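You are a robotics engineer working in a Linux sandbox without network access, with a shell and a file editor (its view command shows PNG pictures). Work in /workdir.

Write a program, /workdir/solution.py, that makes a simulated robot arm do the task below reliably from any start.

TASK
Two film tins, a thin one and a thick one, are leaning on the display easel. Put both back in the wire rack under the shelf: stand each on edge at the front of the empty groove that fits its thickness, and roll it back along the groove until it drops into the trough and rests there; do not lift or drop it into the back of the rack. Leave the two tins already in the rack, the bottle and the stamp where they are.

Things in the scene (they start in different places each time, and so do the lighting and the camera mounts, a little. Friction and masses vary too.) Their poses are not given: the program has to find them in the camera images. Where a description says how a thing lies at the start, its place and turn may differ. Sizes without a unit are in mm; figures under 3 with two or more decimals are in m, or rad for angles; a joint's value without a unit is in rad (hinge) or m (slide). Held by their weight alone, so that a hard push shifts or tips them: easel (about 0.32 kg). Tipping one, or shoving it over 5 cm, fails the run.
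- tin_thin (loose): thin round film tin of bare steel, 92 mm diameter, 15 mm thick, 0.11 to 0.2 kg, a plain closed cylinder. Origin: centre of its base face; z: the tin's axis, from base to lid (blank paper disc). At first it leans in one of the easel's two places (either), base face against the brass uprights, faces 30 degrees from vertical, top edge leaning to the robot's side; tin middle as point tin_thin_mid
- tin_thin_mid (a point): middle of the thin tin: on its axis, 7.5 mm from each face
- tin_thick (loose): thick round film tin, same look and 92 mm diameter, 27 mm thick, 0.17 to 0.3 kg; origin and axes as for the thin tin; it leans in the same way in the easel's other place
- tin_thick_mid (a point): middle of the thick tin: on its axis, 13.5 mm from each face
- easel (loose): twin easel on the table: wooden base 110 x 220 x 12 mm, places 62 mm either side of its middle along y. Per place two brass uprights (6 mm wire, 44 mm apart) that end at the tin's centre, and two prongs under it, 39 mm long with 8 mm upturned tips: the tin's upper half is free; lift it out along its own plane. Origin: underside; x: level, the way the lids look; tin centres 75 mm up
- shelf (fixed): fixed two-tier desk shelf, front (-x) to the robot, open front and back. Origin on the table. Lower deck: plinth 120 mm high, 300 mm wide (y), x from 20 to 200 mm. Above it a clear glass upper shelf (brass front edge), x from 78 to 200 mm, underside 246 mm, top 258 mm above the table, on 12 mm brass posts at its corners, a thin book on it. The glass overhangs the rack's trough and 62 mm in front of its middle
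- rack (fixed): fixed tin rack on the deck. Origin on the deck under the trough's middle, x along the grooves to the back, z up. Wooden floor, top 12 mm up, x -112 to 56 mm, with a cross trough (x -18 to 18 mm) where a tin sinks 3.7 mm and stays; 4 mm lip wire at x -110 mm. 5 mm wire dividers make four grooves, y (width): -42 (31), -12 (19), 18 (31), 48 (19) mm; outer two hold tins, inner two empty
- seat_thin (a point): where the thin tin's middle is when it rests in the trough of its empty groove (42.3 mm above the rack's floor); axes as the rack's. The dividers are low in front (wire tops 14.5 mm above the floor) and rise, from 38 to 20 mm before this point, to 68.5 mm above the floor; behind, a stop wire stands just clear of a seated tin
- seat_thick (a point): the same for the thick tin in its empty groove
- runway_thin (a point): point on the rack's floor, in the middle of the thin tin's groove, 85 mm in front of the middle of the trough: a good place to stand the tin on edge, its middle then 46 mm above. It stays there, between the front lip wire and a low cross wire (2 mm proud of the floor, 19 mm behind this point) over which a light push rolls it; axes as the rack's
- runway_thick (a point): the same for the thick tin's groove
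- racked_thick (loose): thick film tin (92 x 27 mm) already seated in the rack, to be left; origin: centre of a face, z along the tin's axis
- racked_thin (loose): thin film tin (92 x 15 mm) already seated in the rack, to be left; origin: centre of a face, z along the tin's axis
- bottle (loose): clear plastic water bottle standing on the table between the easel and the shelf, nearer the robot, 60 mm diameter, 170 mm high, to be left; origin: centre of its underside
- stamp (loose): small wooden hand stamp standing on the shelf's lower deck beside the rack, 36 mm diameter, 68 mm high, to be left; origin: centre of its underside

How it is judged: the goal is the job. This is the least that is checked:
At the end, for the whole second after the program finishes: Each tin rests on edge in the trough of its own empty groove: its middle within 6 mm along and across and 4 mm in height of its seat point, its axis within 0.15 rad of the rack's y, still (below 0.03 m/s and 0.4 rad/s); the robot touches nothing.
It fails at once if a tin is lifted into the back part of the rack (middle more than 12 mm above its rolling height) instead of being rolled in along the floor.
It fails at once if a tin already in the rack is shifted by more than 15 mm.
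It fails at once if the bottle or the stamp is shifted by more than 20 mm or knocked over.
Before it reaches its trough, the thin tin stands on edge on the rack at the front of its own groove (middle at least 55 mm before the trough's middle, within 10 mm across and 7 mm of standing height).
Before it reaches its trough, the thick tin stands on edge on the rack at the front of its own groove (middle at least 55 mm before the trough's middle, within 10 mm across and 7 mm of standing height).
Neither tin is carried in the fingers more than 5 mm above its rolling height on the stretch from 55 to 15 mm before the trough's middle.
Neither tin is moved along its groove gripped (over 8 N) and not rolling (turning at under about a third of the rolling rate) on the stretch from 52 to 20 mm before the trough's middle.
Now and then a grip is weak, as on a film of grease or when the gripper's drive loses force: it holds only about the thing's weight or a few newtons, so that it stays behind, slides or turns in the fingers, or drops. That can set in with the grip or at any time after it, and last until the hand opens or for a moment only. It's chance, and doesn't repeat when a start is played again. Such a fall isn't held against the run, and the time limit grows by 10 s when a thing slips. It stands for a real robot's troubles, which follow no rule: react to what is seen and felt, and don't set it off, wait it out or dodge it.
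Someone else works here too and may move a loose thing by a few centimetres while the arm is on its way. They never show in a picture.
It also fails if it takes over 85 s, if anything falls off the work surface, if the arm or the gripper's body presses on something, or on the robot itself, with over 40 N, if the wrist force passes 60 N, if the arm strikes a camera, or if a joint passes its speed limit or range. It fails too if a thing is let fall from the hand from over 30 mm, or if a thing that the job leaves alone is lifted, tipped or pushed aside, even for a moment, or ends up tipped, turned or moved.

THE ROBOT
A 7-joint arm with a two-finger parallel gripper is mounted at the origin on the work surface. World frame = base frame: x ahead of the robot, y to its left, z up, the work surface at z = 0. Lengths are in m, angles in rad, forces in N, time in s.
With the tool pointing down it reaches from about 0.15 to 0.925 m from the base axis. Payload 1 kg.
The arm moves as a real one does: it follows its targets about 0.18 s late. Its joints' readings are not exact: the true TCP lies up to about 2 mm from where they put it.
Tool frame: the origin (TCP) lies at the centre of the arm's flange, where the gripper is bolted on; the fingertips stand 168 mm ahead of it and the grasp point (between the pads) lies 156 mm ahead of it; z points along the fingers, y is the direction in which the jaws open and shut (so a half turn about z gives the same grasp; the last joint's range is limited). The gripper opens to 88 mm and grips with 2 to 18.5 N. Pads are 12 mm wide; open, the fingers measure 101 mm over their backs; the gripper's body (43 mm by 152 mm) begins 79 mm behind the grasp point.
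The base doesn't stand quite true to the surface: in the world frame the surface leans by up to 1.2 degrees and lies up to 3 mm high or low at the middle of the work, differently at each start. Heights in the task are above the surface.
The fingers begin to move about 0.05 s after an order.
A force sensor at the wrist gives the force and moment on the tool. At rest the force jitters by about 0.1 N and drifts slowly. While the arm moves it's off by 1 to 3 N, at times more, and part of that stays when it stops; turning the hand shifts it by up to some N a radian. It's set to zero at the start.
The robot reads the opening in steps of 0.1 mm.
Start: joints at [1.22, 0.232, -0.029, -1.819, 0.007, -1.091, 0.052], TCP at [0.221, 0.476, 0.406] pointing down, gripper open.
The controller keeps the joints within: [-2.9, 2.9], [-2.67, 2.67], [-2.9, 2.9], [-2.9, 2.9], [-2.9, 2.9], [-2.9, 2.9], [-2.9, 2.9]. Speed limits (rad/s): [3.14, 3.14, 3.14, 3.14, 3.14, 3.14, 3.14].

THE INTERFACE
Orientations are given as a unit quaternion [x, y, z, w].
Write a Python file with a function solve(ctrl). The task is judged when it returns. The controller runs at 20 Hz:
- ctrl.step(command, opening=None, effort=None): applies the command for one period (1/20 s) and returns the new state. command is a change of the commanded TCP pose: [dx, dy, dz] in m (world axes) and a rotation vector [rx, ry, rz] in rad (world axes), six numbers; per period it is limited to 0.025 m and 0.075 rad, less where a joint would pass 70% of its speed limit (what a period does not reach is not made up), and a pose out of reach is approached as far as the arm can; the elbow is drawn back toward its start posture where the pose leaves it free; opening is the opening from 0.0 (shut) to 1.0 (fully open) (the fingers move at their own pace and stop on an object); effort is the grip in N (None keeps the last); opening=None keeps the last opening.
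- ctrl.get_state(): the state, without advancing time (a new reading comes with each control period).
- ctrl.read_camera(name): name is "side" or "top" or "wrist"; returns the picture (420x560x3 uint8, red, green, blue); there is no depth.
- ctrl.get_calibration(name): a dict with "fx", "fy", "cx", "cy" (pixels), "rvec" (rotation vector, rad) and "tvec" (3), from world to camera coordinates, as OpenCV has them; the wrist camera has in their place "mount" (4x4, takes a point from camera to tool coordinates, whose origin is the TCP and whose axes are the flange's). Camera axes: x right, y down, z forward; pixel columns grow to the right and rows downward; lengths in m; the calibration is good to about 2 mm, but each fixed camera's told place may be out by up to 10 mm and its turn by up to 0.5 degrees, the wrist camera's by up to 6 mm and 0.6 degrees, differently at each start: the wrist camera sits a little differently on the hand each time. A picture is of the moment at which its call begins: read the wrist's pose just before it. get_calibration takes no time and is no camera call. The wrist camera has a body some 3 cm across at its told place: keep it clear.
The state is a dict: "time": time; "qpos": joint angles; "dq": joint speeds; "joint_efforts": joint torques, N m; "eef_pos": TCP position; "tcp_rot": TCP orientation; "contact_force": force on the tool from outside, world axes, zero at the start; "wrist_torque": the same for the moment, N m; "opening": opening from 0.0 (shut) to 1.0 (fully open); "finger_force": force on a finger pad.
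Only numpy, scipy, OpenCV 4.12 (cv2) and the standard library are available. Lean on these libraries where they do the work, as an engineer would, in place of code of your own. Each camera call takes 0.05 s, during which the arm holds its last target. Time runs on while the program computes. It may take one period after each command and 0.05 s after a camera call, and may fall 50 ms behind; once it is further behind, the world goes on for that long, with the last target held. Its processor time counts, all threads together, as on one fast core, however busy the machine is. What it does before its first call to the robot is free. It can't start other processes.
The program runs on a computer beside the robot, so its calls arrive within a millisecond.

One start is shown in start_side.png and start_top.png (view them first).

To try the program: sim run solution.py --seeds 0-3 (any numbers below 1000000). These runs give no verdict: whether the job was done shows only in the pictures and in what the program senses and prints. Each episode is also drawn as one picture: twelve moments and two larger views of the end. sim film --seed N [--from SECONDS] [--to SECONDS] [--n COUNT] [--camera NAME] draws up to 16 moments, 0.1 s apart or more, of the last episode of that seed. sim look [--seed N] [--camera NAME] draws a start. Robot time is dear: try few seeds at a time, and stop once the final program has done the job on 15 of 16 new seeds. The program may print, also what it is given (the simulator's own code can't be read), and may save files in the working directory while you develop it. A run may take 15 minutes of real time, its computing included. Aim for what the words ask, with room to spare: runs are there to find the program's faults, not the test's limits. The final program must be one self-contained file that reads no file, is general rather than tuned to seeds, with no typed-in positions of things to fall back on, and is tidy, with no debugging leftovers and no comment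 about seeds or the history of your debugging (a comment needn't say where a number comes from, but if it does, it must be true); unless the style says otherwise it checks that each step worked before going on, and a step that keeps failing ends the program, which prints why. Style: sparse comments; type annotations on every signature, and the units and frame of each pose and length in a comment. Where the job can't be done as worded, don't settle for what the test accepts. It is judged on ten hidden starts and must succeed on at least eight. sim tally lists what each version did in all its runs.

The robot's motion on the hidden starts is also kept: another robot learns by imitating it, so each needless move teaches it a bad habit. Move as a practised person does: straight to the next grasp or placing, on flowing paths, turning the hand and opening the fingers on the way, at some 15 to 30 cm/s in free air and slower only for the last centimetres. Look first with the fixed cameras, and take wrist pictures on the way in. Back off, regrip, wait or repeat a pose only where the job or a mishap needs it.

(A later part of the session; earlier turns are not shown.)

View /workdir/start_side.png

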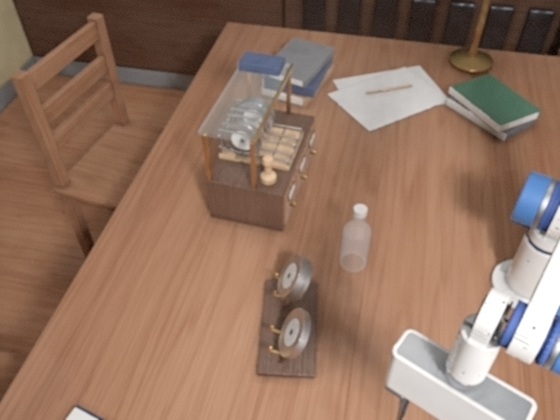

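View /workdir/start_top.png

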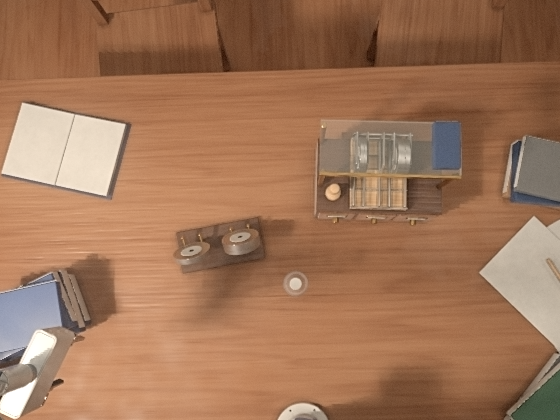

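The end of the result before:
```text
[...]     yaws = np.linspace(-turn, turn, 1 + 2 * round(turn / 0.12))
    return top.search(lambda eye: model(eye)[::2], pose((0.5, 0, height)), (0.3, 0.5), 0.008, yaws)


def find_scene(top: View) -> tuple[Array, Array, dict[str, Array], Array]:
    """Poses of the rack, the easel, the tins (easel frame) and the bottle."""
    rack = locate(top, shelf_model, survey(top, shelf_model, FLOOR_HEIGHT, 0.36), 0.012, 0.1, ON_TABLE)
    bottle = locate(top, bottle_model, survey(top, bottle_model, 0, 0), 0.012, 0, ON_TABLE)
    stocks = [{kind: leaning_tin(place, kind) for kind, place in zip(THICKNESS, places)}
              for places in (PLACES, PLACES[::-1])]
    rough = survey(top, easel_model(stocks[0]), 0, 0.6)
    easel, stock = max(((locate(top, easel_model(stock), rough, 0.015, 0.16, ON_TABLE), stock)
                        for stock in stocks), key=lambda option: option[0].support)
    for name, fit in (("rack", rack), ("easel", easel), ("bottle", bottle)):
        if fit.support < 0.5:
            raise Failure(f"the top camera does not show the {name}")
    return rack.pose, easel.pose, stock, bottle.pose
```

```bash
cd /workdir && sed -n 320,482p part2.py; ls d/*.pkl | wc -l; ls d | tr '\n' ' '; cat t8.py | head -30; cat fb.py
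```

```text
               for angle in np.linspace(-0.7, 0.3, 15)]
        return view.greyness(apply(self.rack, rim))

    def on_runway(self, view: View, kind: str) -> bool:
        wood = view.greyness(apply(self.rack, corners(np.linspace(-0.1, -0.072, 6), RACKED_Y, [0])))
        return self.rim_greyness(view, RUNWAY_X, GROOVE_Y[kind]) > wood + 0.33

    def seated(self, view: View, kind: str) -> bool:
        steel = min(self.rim_greyness(view, 0, y) for y in RACKED_Y)
        return self.rim_greyness(view, 0, GROOVE_Y[kind]) > steel - 0.05

    def check_hold(self, kind: str) -> bool:
        """Raises if the tin is gone; otherwise False, so that a move it watches goes on."""
        if abs(self.arm.gap - THICKNESS[kind]) > 0.005:
            raise Mishap(f"the {kind} tin is not in the fingers")
        return False

    # -------- planning

    def clearance(self, hands: Sequence[Array]) -> float:
        """Least distance (m) from the hand, in any of these poses, to the bottle or the shelf."""
        points = np.vstack([apply(hand, HULL) for hand in hands])
        near = apply(inv(self.bottle), points)
        bottle = np.maximum(np.hypot(near[:, 0], near[:, 1]) - 0.03, near[:, 2] - 0.17)
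        shelf = np.abs(apply(inv(self.rack), points) + 0.03 * X) - [0.09, 0.16, 0.145]
        return min(bottle.min(), shelf.max(axis=1).min())

    def beside_easel(self, points: Array) -> float:
        """Least level distance (m) from world points (m) to the easel's base; negative over it."""
        return (np.abs(apply(inv(self.easel), points)) - EASEL_BASE / 2)[..., :2].max(axis=-1).min()

    def table_height(self, point: Array) -> float:
        """World z (m) of the table near a world point (m), between that at the easel and the rack."""
        weights = [1 / (0.01 + np.linalg.norm(body[:2, 3] - point[:2])) for body in (self.easel, self.rack)]
        return np.average([self.easel[2, 3], self.rack[2, 3] - FLOOR_HEIGHT], weights=weights)

    def choose_grasp(self, tin: Array, most_slant: float) -> Array:
        """Hand pose in the frame of a tin whose x points down: the camera's side, a slant (rad)."""
        def grasp(side: int, slant: float) -> Array:
            return (pose(rotvec=slant * Z) @ pose(rotvec=np.pi / 2 * Y)
                    @ pose(-BITE * Z, side * np.pi / 2 * Z))

        def cost(option: tuple[int, float]) -> float:
            route = [tin @ grasp(*option) @ pose(-back * Z) for back in (0.16, 0.12, 0.08, 0.04, 0)]
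            return (self.arm.strain(route[-1]) + 1.5 * abs(option[1])
                    + 100 * max(0, 0.055 - self.clearance(route)))

        return grasp(*min(product((-1, 1), np.arange(-most_slant, most_slant + 0.01, 0.15)), key=cost))

    def at_rack(self, point: ArrayLike, part: ArrayLike) -> Array:
        """Hand pose that brings part (m, hand frame) to point (m, rack frame)."""
        return self.rack @ shifted(AT_RACK, point) @ pose(-np.asarray(part))

    def over_lid(self, kind: str) -> Array:
        """Hand pose on the way to a leaning tin from which the camera sees its face."""
        grasp = self.homes[kind] @ self.grasps[kind]  # easel frame
        return self.easel @ moved(grasp, np.r_[0.01 * X, 0.8 * LEAN * Y]) @ pose(-0.135 * Z)

    def waypoint(self, goal: Array, height: float) -> Array:
        """Hand pose most of the way to a goal, at this height (m, world), in front of the shelf.

        An upright hand keeps the wrist away from the base, near which the elbow would swing round.
        """
        start = self.arm.leads[0]
        turn = heading(goal) - heading(start)
        via = moved(upright(start), 0.65 * np.r_[(goal - start)[:3, 3], turn * Z])
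        via[2, 3] = height
        return shifted(via, -max(0, apply(inv(self.rack), via[:3, 3])[0] + 0.15) * self.rack[:3, 0])

    # -------- steps

    def reach(self, kind: str) -> Array:
        """Bring the open fingers around the tin on the easel; returns that hand pose."""
        arm, tin = self.arm, self.stock[kind]
        if tin[0, 2] < 0:
            tin = tin @ TURNED_OVER
        if kind not in self.grasps:
            self.grasps[kind] = self.choose_grasp(self.easel @ tin, 0.3)
        grasp = tin @ self.grasps[kind]  # easel frame

        def before(back: float) -> Goal:  # m along the fingers
            return lambda: self.easel @ grasp @ pose(-back * Z)

        def over_lid() -> Array:
            return self.over_lid(kind)

        def look() -> None:
            self.look_at_easel(kind)

        def astray() -> bool:
            return not self.easel_seen or distance(before(0)(), aim) > 0.01

        self.easel_views, self.easel_seen = [], False
        arm.ordered_gap = THICKNESS[kind] + 0.03
        if distance(over_lid(), arm.leads[0]) > 0.12:
            via = self.waypoint(over_lid(), CARRY_HEIGHT - 0.02)
            arm.go(lambda: via)
        for _ in range(ATTEMPTS):
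            arm.go(over_lid, look=look)
            if not self.easel_seen:
                arm.arrive(0.02)
                look()
            aim = before(0)()
            if not (arm.go(before(0.07), 0.17, look, astray) or arm.go(before(0.035), 0.11, look, astray)):
                free = arm.force
                if not arm.go(before(0), 0.10, until=lambda: np.linalg.norm(arm.force - free) > 4):
                    arm.arrive(0.004)
                    return before(0)()
            arm.halt()
            clear = arm.hand @ pose(-0.04 * Z)
            arm.go(lambda: clear, 0.15)
            self.easel_views = []
        del self.stock[kind]
        raise Mishap(f"cannot get the fingers around the {kind} tin on the easel")

    def lift(self, kind: str, grasp: Array, out: Array) -> None:
        """Grip the tin's faces at a hand pose, draw it out (unit vector, world) and raise it."""
        arm = self.arm
        raised = upright(shifted(grasp, 0.05 * out))  # m, world
        raised[2, 3] = CARRY_HEIGHT - 0.005
        arm.grip()
        self.held = BITE * Z
        self.check_hold(kind)
        arm.go(lambda: shifted(grasp, 0.02 * out), 0.12)
        arm.go(lambda: shifted(grasp, 0.055 * out), 0.2)
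        arm.touching = False
        arm.go(lambda: raised @ pose(BITE * Z - self.held), CRUISE,
               lambda: self.look_while_carrying(kind), lambda: self.check_hold(kind))

    def pick(self, kind: str) -> None:
        """Take the tin out of the easel along its own plane."""
        grasp = self.reach(kind)
        self.lift(kind, grasp, -(self.easel @ self.stock.pop(kind))[:3, 0])

    def stand(self, kind: str) -> None:
        """Carry the held tin round the glass shelf's edge and stand it on its runway."""
        arm = self.arm

        def over_runway(ahead: float, above: float) -> Goal:  # m, rack axes
            return lambda: self.at_rack((RUNWAY_X - ahead, GROOVE_Y[kind], RADIUS + above), self.held)

        def look() -> None:
            self.look_while_carrying(kind)

        def holding() -> bool:
            return self.check_hold(kind)

        def lined_up() -> bool:
            return abs(apply(inv(self.rack) @ arm.hand, self.held)[1] - GROOVE_Y[kind]) < 0.0015

        def landed() -> bool:
            holding()
            return arm.force[2] - free > 2.0

        via = self.waypoint(over_runway(0.06, 0.07)(), CARRY_HEIGHT + 0.01)
        arm.go(lambda: via @ pose(BITE * Z - self.held), CRUISE, look, holding)
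        arm.go(over_runway(0.06, 0.07), CRUISE, look, holding)
        previous = np.inf  # the hand's height at the last landing (m, world)
        for _ in range(ATTEMPTS):
            arm.go(over_runway(0.023, 0.032), 0.13, look, holding)
            arm.go(over_runway(0.010, 0.020), 0.06, look, holding)
            if not self.rack_seen:
                continue
64
fly0.pkl run0.pkl run1.pkl run10.pkl run1005.pkl run11.pkl run12.pkl run13.pkl run14.pkl run15.pkl run16.pkl run17.pkl run18.pkl run19.pkl run2.pkl run20.pkl run21.pkl run22.pkl run23.pkl run24.pkl run25.pkl run26.pkl run27.pkl run28.pkl run29.pkl run3.pkl run30.pkl run4.pkl run5.pkl run6.pkl run7.pkl run8.pkl run9.pkl scenes.pkl start0.pkl start1.pkl start10.pkl start11.pkl start12.pkl start13.pkl start14.pkl start15.pkl start16.pkl start17.pkl start18.pkl start19.pkl start2.pkl start20.pkl start21.pkl start22.pkl start23.pkl start24.pkl start25.pkl start26.pkl start27.pkl start28.pkl start29.pkl start3.pkl start4.pkl start5.pkl start6.pkl start7.pkl start8.pkl start9.pkl from viz import *
import sys
exec(open('part2.py').read())
def wv(d,i):
    class C:
        get_state=lambda s:d['pics'][i][1]
        get_calibration=lambda s,n:d['cal'][n]
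        read_camera=lambda s,n:d['pics'][i][2]
    a=Arm(C());a.mount=d['mount'];return a.wrist_view(),a
if __name__=='__main__':
  ims=[]
  for sd in sys.argv[1:]:
    d=pickle.load(open(f'd/run{sd}.pkl','rb'));ev=d['ev']+[(99,)]
    for e,nx in zip(ev,ev[1:]):
        I=[i for i,p in enumerate(d['pics']) if e[0]-.01<=p[1]['time']<nx[0]-.01 and p[0]=='wrist'];o=[]
        if e[1] not in('stand','roll'):continue
        kind=e[2][0];m=lambda eye:tin_edges(eye,kind)
        for i in I:
            v,a=wv(d,i)
            if e[1]=='stand':
                f=locate(v,m,a.hand@shifted(IN_HAND,.023*Z),.03,0,(0.005, 0.005, 0.0003, 0.002, 0.002, 1e-4));p=vec(inv(a.hand)@f.pose)
            else:
                v.hide(apply(e[3],corners((-0.062, -0.058), (-0.15, 0.15), (0.114, 0.126))))
                g=v.search(m,e[3]@shifted(IN_HAND,(-.045,GROOVE_Y[kind],.044)),(.06,0),.002,[0])
                f=v.refine(m,g,(.004,.001,.002,.02,.02,1e-4));p=vec(inv(e[3])@f.pose)
                if sd in'13' and i in(I[0],I[-1]):ims.append(draw(d['pics'][i][2],v,[(m,f.pose)],1))
            o.append('(%.0f %.0f %.2f)'%(p[0],p[2],f.support))
        print(sd,e[1],kind,*o)
  if ims:sheet('pics/a.png',ims,3)

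def _fault(s,o,e):
    st=s.c.get_state();t=st['time'];ev=[x for x in s.ev if x[1]=='stand']
    if st['finger_force']>15 and not hasattr(s,'tg'): s.tg=t
    if ev and not hasattr(s,'t0') and (t>ev[0][0]+.5): s.t0=t;s.o=st['opening'];print('fault at',t)
    if hasattr(s,'t0') and t<s.t0+0.35 and o==0: return s.o+.03,2
    return o,e
```

```bash
cd /workdir && cat > t18.py <<'E'
from t8 import *
for sd in sys.argv[1:]:
    d=pickle.load(open(f'd/run{sd}.pkl','rb'));ev=d['ev']
    for e,nx in zip(ev,ev[1:]):
        if e[1]!='stand' or nx[1]!='roll':continue
        m=tin_model(e[2][0]);o=[];ims=[]
        for n,s,im in d['pics']:
            if e[0]-1<s['time']<nx[0] and s['finger_force']>5 and n=='wrist':
                v=View(im,d['cal']['wrist'],inv(HAND)@d['mount']);f=locate(v,m,shifted(IN_HAND,.028*Z),.03,0,(0.005, 0.005, 0.0003, 0.002, 0.002, 1e-4))
                r=refine([v],m,shifted(IN_HAND,BITE*Z),(.002,.002,3e-4,.002,.002,1e-4),(4,2))
                o.append('(%.0f %.0f %.2f|%.2f %.2f)'%(f.pose[0,3]*1e3,f.pose[2,3]*1e3,f.support,v.support(m,shifted(IN_HAND,BITE*Z)),r.support))
                ims.append(draw(im,v,[(m,f.pose)],1))
        print(sd,e[2][0],*o)
        if sd=='1005' and e[2][0]=='thick':sheet('pics/a.png',ims[3:15],4)
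E
python3 t18.py 1005 14 15 16 17 19 20 21 23 24 25 26 27 28 29 30
```

View /workdir/pics/a.png

```text
1005 thin (-5 10 0.59|0.50 0.54) (-3 10 0.54|0.57 0.52) (-2 10 0.65|0.74 0.74) (-2 9 0.74|0.63 0.67) (-1 9 0.70|0.70 0.74) (-1 9 0.72|0.78 0.72) (-1 9 0.72|0.80 0.80) (-17 50 0.43|0.83 0.80) (-16 46 0.50|0.70 0.74) (-8 8 0.61|0.65 0.70) (1 10 0.83|0.85 0.87) (-1 11 0.83|0.74 0.78)
1005 thick (-18 25 0.59|0.57 0.72) (-14 20 0.59|0.50 0.72) (-12 17 0.59|0.48 0.65) (-6 13 0.83|0.46 0.72) (-5 12 0.80|0.48 0.76) (-4 11 0.83|0.61 0.78) (-2 10 0.91|0.54 0.80) (-28 34 0.57|0.59 0.83) (-28 35 0.63|0.54 0.76) (-26 62 0.80|0.54 0.67) (-26 64 0.76|0.57 0.70) (23 64 0.57|0.61 0.63) (15 14 0.54|0.57 0.76) (-3 11 0.80|0.46 0.80) (-15 8 0.65|0.30 0.37) (-14 7 0.79|0.39 0.39) (-16 6 0.81|0.33 0.33) (-16 6 0.84|0.35 0.41) (-25 1 0.67|0.43 0.46) (-33 43 0.54|0.33 0.37)
14 thin (2 12 0.80|0.54 0.59) (6 13 0.57|0.37 0.67) (1 11 0.72|0.39 0.70) (1 11 0.67|0.37 0.63) (1 12 0.74|0.46 0.48) (1 38 0.63|0.26 0.24) (0 42 0.74|0.37 0.33) (2 40 0.65|0.24 0.26) (1 41 0.74|0.28 0.33) (1 41 0.72|0.22 0.20) (1 43 0.74|0.17 0.17) (1 40 0.78|0.24 0.26)
14 thick (-2 10 0.72|0.65 0.74) (-1 9 0.76|0.59 0.76) (-1 10 0.63|0.57 0.63) (-1 10 0.65|0.54 0.63) (-1 9 0.70|0.61 0.65) (-2 11 0.74|0.61 0.70) (-1 11 0.72|0.65 0.74) (-1 11 0.72|0.67 0.78) (-0 10 0.67|0.67 0.78) (2 13 0.72|0.74 0.80) (23 16 0.65|0.76 0.76) (18 19 0.54|0.65 0.67)
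15 thick (-2 8 0.74|0.30 0.68) (-2 8 0.68|0.23 0.66) (-1 10 0.65|0.40 0.68) (-1 10 0.72|0.33 0.72) (-2 10 0.75|0.40 0.75) (-1 9 0.82|0.42 0.82) (-1 9 0.80|0.60 0.80) (-1 10 0.78|0.55 0.78) (-1 11 0.82|0.45 0.85) (1 13 0.70|0.53 0.80) (-1 11 0.93|0.60 0.90) (-2 11 0.88|0.45 0.85) (-2 10 0.80|0.50 0.80) (-1 11 0.82|0.57 0.80) (-1 10 0.82|0.47 0.78)
15 thin (-10 18 0.63|0.52 0.65) (-6 15 0.67|0.59 0.70) (-6 15 0.85|0.65 0.76) (-5 14 0.83|0.61 0.72) (-5 15 0.76|0.63 0.67) (-34 56 0.74|0.70 0.76) (-2 12 0.70|0.63 0.72) (1 10 0.67|0.50 0.72) (-1 12 0.74|0.54 0.76) (0 14 0.74|0.57 0.74) (0 14 0.74|0.50 0.72) (0 11 0.72|0.50 0.72) (0 12 0.65|0.48 0.70)
16 thin (-14 -1 0.67|0.65 0.72) (-11 5 0.36|0.52 0.63) (-1 11 0.52|0.54 0.63) (-1 11 0.59|0.52 0.65) (-9 15 0.50|0.52 0.67) (-9 5 0.46|0.57 0.63) (1 9 0.70|0.52 0.61) (2 8 0.72|0.48 0.65) (2 9 0.80|0.59 0.78) (2 8 0.80|0.63 0.78) (0 10 0.61|0.54 0.67) (2 9 0.76|0.54 0.72) (1 13 0.70|0.61 0.80) (2 14 0.70|0.52 0.83) (1 13 0.65|0.54 0.85) (19 21 0.54|0.46 0.85)
16 thick (-23 29 0.61|0.78 0.78) (-21 29 0.65|0.87 0.87) (-14 20 0.61|0.91 0.89) (0 7 0.98|0.98 0.98) (-0 7 0.91|0.85 0.91) (-0 8 0.96|0.83 0.91) (-0 8 0.91|0.93 0.89) (-1 8 0.96|0.91 0.93) (0 8 0.93|0.96 0.93) (2 9 0.72|0.83 0.80) (0 9 0.85|0.96 0.91) (2 12 0.74|0.93 0.89)
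17 thin (-8 16 0.65|0.70 0.72) (-6 13 0.72|0.65 0.67) (-2 4 0.61|0.67 0.72) (-0 10 0.70|0.57 0.70) (-1 10 0.70|0.70 0.74) (-1 9 0.80|0.80 0.83) (-0 10 0.83|0.85 0.83) (-6 15 0.63|0.72 0.72) (-0 14 0.80|0.87 0.85) (-25 42 0.46|0.67 0.70) (-0 12 0.91|0.85 0.89) (-1 13 0.87|0.89 0.89) (-0 12 0.80|0.87 0.87)
17 thick (-15 22 0.80|0.76 0.76) (-11 17 0.80|0.89 0.87) (-5 12 0.78|0.80 0.78) (-6 12 0.83|0.85 0.83) (-5 13 0.85|0.72 0.76) (-9 22 0.65|0.80 0.78) (-19 33 0.54|0.74 0.85) (-17 32 0.57|0.80 0.80) (-17 33 0.65|0.74 0.74) (-1 13 0.87|0.85 0.83) (-0 11 0.83|0.87 0.87) (25 17 0.57|0.67 0.74)
19 thick (-13 19 0.72|0.72 0.85) (-1 9 0.89|0.80 0.89) (-5 12 0.85|0.76 0.85) (-1 8 0.93|0.83 0.91) (-2 8 0.93|0.78 0.91) (-1 9 0.89|0.76 0.89) (-1 9 0.91|0.85 0.91) (-1 10 0.89|0.80 0.93) (-1 10 0.87|0.78 0.87) (-13 29 0.65|0.78 0.89) (-18 33 0.61|0.85 0.91) (0 10 0.72|0.89 1.00) (6 9 0.76|0.80 0.98) (8 8 0.85|0.85 0.89)
19 thin (-2 12 0.65|0.48 0.61) (-1 11 0.83|0.72 0.85) (-2 11 0.72|0.54 0.72) (-1 11 0.76|0.59 0.67) (-2 12 0.65|0.43 0.63) (-3 13 0.59|0.30 0.61) (-3 17 0.76|0.41 0.72) (-2 13 0.72|0.46 0.70) (-22 64 0.59|0.57 0.83) (-2 18 0.85|0.61 0.91) (-2 14 0.83|0.65 0.89) (-3 18 0.76|0.67 0.89)
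20 thin (1 10 0.91|0.63 0.89) (1 10 0.87|0.54 0.72) (1 11 0.85|0.52 0.83) (1 11 0.83|0.48 0.85) (1 11 0.72|0.39 0.74) (1 10 0.74|0.43 0.74) (1 10 0.87|0.48 0.78) (2 10 0.91|0.61 0.91) (1 10 0.96|0.70 0.96) (1 10 0.96|0.67 0.96) (2 9 0.89|0.57 0.91) (2 9 0.85|0.63 0.87) (3 10 0.76|0.54 0.74) (1 10 0.83|0.52 0.83)
20 thick (-1 9 0.76|0.72 0.76) (-1 10 0.70|0.59 0.67) (-2 10 0.70|0.59 0.70) (-1 9 0.70|0.57 0.67) (-2 10 0.65|0.61 0.76) (-1 10 0.76|0.70 0.80) (-1 9 0.83|0.76 0.78) (-2 10 0.83|0.67 0.80) (-1 10 0.80|0.67 0.78) (-2 10 0.76|0.65 0.76) (-1 9 0.87|0.78 0.85) (-1 9 0.91|0.85 0.89) (26 16 0.70|0.76 0.83) (-1 9 0.83|0.83 0.83)
21 thin (-27 61 0.50|0.43 0.41) (-5 8 0.65|0.48 0.46) (-1 5 0.67|0.52 0.52) (-0 4 0.76|0.52 0.59) (-1 4 0.67|0.54 0.57) (-0 3 0.74|0.57 0.57) (-25 42 0.33|0.59 0.46) (-25 42 0.43|0.52 0.61) (-20 56 0.46|0.33 0.48) (-7 45 0.57|0.63 0.65) (28 6 0.50|0.54 0.70) (-1 5 0.78|0.59 0.76)
21 thick (-17 22 0.67|0.76 0.89) (-3 8 0.76|0.78 0.80) (-3 10 0.72|0.70 0.65) (-5 11 0.78|0.74 0.78) (-3 9 0.83|0.74 0.87) (-3 6 0.74|0.72 0.85) (-1 8 0.89|0.76 0.87) (-2 8 0.87|0.76 0.83) (-7 13 0.78|0.74 0.85) (-1 10 0.89|0.85 0.91) (29 3 0.57|0.91 0.96) (-1 11 0.80|0.89 0.93)
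23 thick (-5 11 0.52|0.35 0.61) (-4 10 0.54|0.41 0.59) (-6 12 0.57|0.48 0.57) (-5 11 0.59|0.48 0.65) (-6 11 0.59|0.52 0.67) (-0 6 0.65|0.52 0.57) (-11 15 0.50|0.52 0.65) (-10 14 0.50|0.52 0.65) (-9 14 0.50|0.43 0.59) (-10 14 0.57|0.52 0.59) (4 7 0.85|0.59 0.83) (7 7 0.85|0.63 0.76)
23 thin (-12 18 0.61|0.67 0.72) (-9 15 0.59|0.63 0.61) (-6 14 0.74|0.67 0.65) (-5 13 0.63|0.63 0.63) (-11 26 0.50|0.63 0.54) (-18 37 0.35|0.74 0.67) (-22 38 0.46|0.72 0.70) (-4 11 0.65|0.70 0.63) (-15 38 0.39|0.61 0.59) (-2 19 0.70|0.80 0.76) (-2 18 0.67|0.76 0.74)
24 thin (1 8 0.83|0.89 0.83) (1 11 0.63|0.61 0.63) (1 8 0.65|0.70 0.74) (1 7 0.72|0.74 0.72) (1 7 0.76|0.76 0.76) (1 9 0.74|0.78 0.74) (1 8 0.89|0.85 0.85) (0 8 0.91|0.85 0.89) (1 7 0.91|0.83 0.91) (1 7 0.85|0.85 0.85) (0 7 0.83|0.78 0.85) (1 7 0.93|0.80 0.93)
24 thick (-0 7 0.88|0.62 0.88) (-0 8 0.88|0.75 0.90) (-0 7 0.90|0.57 0.88) (-0 8 0.85|0.60 0.85) (-1 9 0.85|0.70 0.85) (-1 9 0.88|0.68 0.88) (-1 9 0.88|0.65 0.88) (-1 9 0.88|0.70 0.88) (-1 9 0.93|0.82 0.93) (-1 8 0.90|0.72 0.90) (-1 9 0.88|0.75 0.90) (-1 9 0.72|0.65 0.72)
25 thin (-7 12 0.74|0.72 0.72) (-2 8 0.87|0.76 0.74) (-0 6 0.87|0.78 0.83) (-1 11 0.83|0.80 0.87) (-2 8 0.85|0.78 0.87) (-32 37 0.67|0.63 0.72) (-22 28 0.61|0.65 0.70) (0 6 0.85|0.70 0.70) (-1 9 0.83|0.85 0.87) (-1 13 0.76|0.78 0.83) (-1 12 0.78|0.80 0.78)
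25 thick (-13 18 0.60|0.61 0.61) (-10 14 0.47|0.72 0.74) (-9 14 0.47|0.63 0.82) (-2 7 0.74|0.70 0.79) (-1 7 0.79|0.59 0.84) (-1 7 0.74|0.63 0.76) (-1 7 0.79|0.61 0.79) (-17 23 0.50|0.57 0.58) (-1 7 0.82|0.61 0.76) (-0 7 0.84|0.72 0.84) (-1 8 0.87|0.72 0.89) (3 8 0.88|0.76 0.95) (-1 13 0.74|0.80 0.97)
26 thick (-8 16 0.67|0.67 0.65) (-3 11 0.85|0.72 0.74) (-3 11 0.85|0.67 0.78) (-3 11 0.85|0.76 0.80) (-1 11 0.89|0.74 0.78) (-0 10 0.98|0.83 0.91) (-0 10 0.98|0.85 0.85) (-0 10 0.89|0.78 0.83) (-2 12 0.93|0.70 0.98) (-1 11 0.89|0.76 0.89) (0 10 0.83|0.63 0.80) (0 10 0.91|0.70 0.89) (0 10 0.87|0.74 0.87) (-0 15 0.74|0.72 0.80)
26 thin (-5 13 0.65|0.57 0.63) (-7 13 0.70|0.57 0.59) (-6 12 0.63|0.48 0.57) (-4 12 0.67|0.39 0.67) (-3 11 0.78|0.59 0.83) (-2 10 0.91|0.74 0.85) (-3 11 0.85|0.74 0.80) (-4 12 0.87|0.76 0.87) (-10 17 0.59|0.70 0.83) (-4 12 0.85|0.70 0.76) (-1 10 0.76|0.67 0.72) (-3 11 0.83|0.78 0.76) (-1 10 0.83|0.83 0.83)
27 thin (-1 11 0.76|0.78 0.80) (5 12 0.74|0.78 0.87) (0 10 0.80|0.76 0.91) (0 8 0.85|0.78 0.85) (-0 9 0.78|0.67 0.78) (0 9 0.80|0.63 0.78) (-0 9 0.83|0.70 0.80) (-1 10 0.87|0.76 0.87) (-0 9 0.85|0.80 0.80) (-0 9 0.85|0.74 0.83) (0 9 0.80|0.70 0.80) (-0 9 0.78|0.70 0.78)
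27 thick (-1 10 0.80|0.72 0.80) (-1 9 0.80|0.72 0.80) (-1 10 0.76|0.76 0.85) (-0 10 0.80|0.72 0.87) (-0 9 0.89|0.74 0.87) (-0 9 0.89|0.76 0.89) (-0 9 0.91|0.74 0.91) (-1 9 0.93|0.78 0.93) (-0 9 0.83|0.72 0.83) (-0 9 0.87|0.76 0.87) (2 8 0.83|0.70 0.87) (-1 9 0.93|0.74 0.89)
28 thin (-4 12 0.76|0.70 0.70) (-0 8 0.80|0.85 0.80) (0 8 0.85|0.85 0.78) (-1 7 0.76|0.85 0.78) (-0 8 0.91|0.89 0.91) (-1 8 0.80|0.80 0.91) (-0 8 0.96|0.87 0.96) (-1 8 0.85|0.93 0.93) (-3 11 0.76|0.80 0.78) (3 6 0.78|0.91 0.83) (-0 8 0.96|0.96 0.96)
28 thick (-12 19 0.59|0.57 0.72) (-12 18 0.65|0.70 0.78) (-4 10 0.63|0.70 0.67) (-4 10 0.70|0.63 0.72) (-4 10 0.74|0.59 0.78) (-3 9 0.74|0.70 0.78) (-27 35 0.61|0.70 0.87) (-25 33 0.63|0.65 0.96) (-23 31 0.57|0.65 0.93) (-13 20 0.70|0.63 0.65) (-1 8 0.85|0.65 0.80) (2 6 0.85|0.76 0.80) (-30 38 0.52|0.65 0.85)
29 thick (-5 11 0.76|0.78 0.80) (-2 9 0.80|0.59 0.76) (-2 9 0.80|0.76 0.78) (-1 9 0.80|0.85 0.80) (-2 8 0.91|0.85 0.91) (-1 8 0.87|0.85 0.89) (-23 30 0.57|0.83 0.87) (-1 9 0.76|0.76 0.74) (-13 20 0.67|0.63 0.76) (-0 8 0.72|0.74 0.70) (-1 8 0.76|0.74 0.78) (1 7 0.78|0.76 0.74) (14 6 0.54|0.76 0.78)
29 thin (-3 9 0.70|0.43 0.70) (-6 11 0.59|0.48 0.50) (-8 13 0.59|0.50 0.59) (-6 12 0.72|0.46 0.63) (-7 12 0.67|0.41 0.72) (-5 11 0.72|0.54 0.74) (-3 9 0.78|0.52 0.83) (-3 10 0.72|0.50 0.74) (-3 10 0.83|0.54 0.76) (-27 57 0.52|0.48 0.61) (-22 52 0.54|0.48 0.57) (-3 10 0.80|0.61 0.63) (-2 9 0.74|0.54 0.76)
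30 thin (-9 16 0.59|0.78 0.80) (-5 12 0.76|0.72 0.76) (-5 12 0.76|0.63 0.70) (-3 11 0.80|0.67 0.78) (-2 9 0.85|0.59 0.83) (-2 10 0.83|0.67 0.80) (-5 14 0.59|0.59 0.59) (-4 13 0.59|0.67 0.70) (-1 10 0.87|0.74 0.85) (-1 10 0.87|0.76 0.89) (-1 11 0.85|0.76 0.87) (2 13 0.70|0.72 0.78) (-2 16 0.74|0.76 0.80)
30 thick (-28 32 0.50|0.48 0.67) (-7 10 0.67|0.46 0.61) (-12 14 0.65|0.52 0.61) (-13 12 0.65|0.48 0.59) (-8 11 0.83|0.48 0.52) (-7 10 0.83|0.46 0.61) (-5 9 0.67|0.39 0.59) (-7 11 0.72|0.43 0.46) (-2 8 0.54|0.46 0.50) (-3 8 0.72|0.43 0.61) (-4 8 0.70|0.54 0.57) (-4 10 0.74|0.59 0.59) (-4 14 0.67|0.61 0.63) (-4 14 0.65|0.54 0.50) (-4 15 0.67|0.63 0.63)
```

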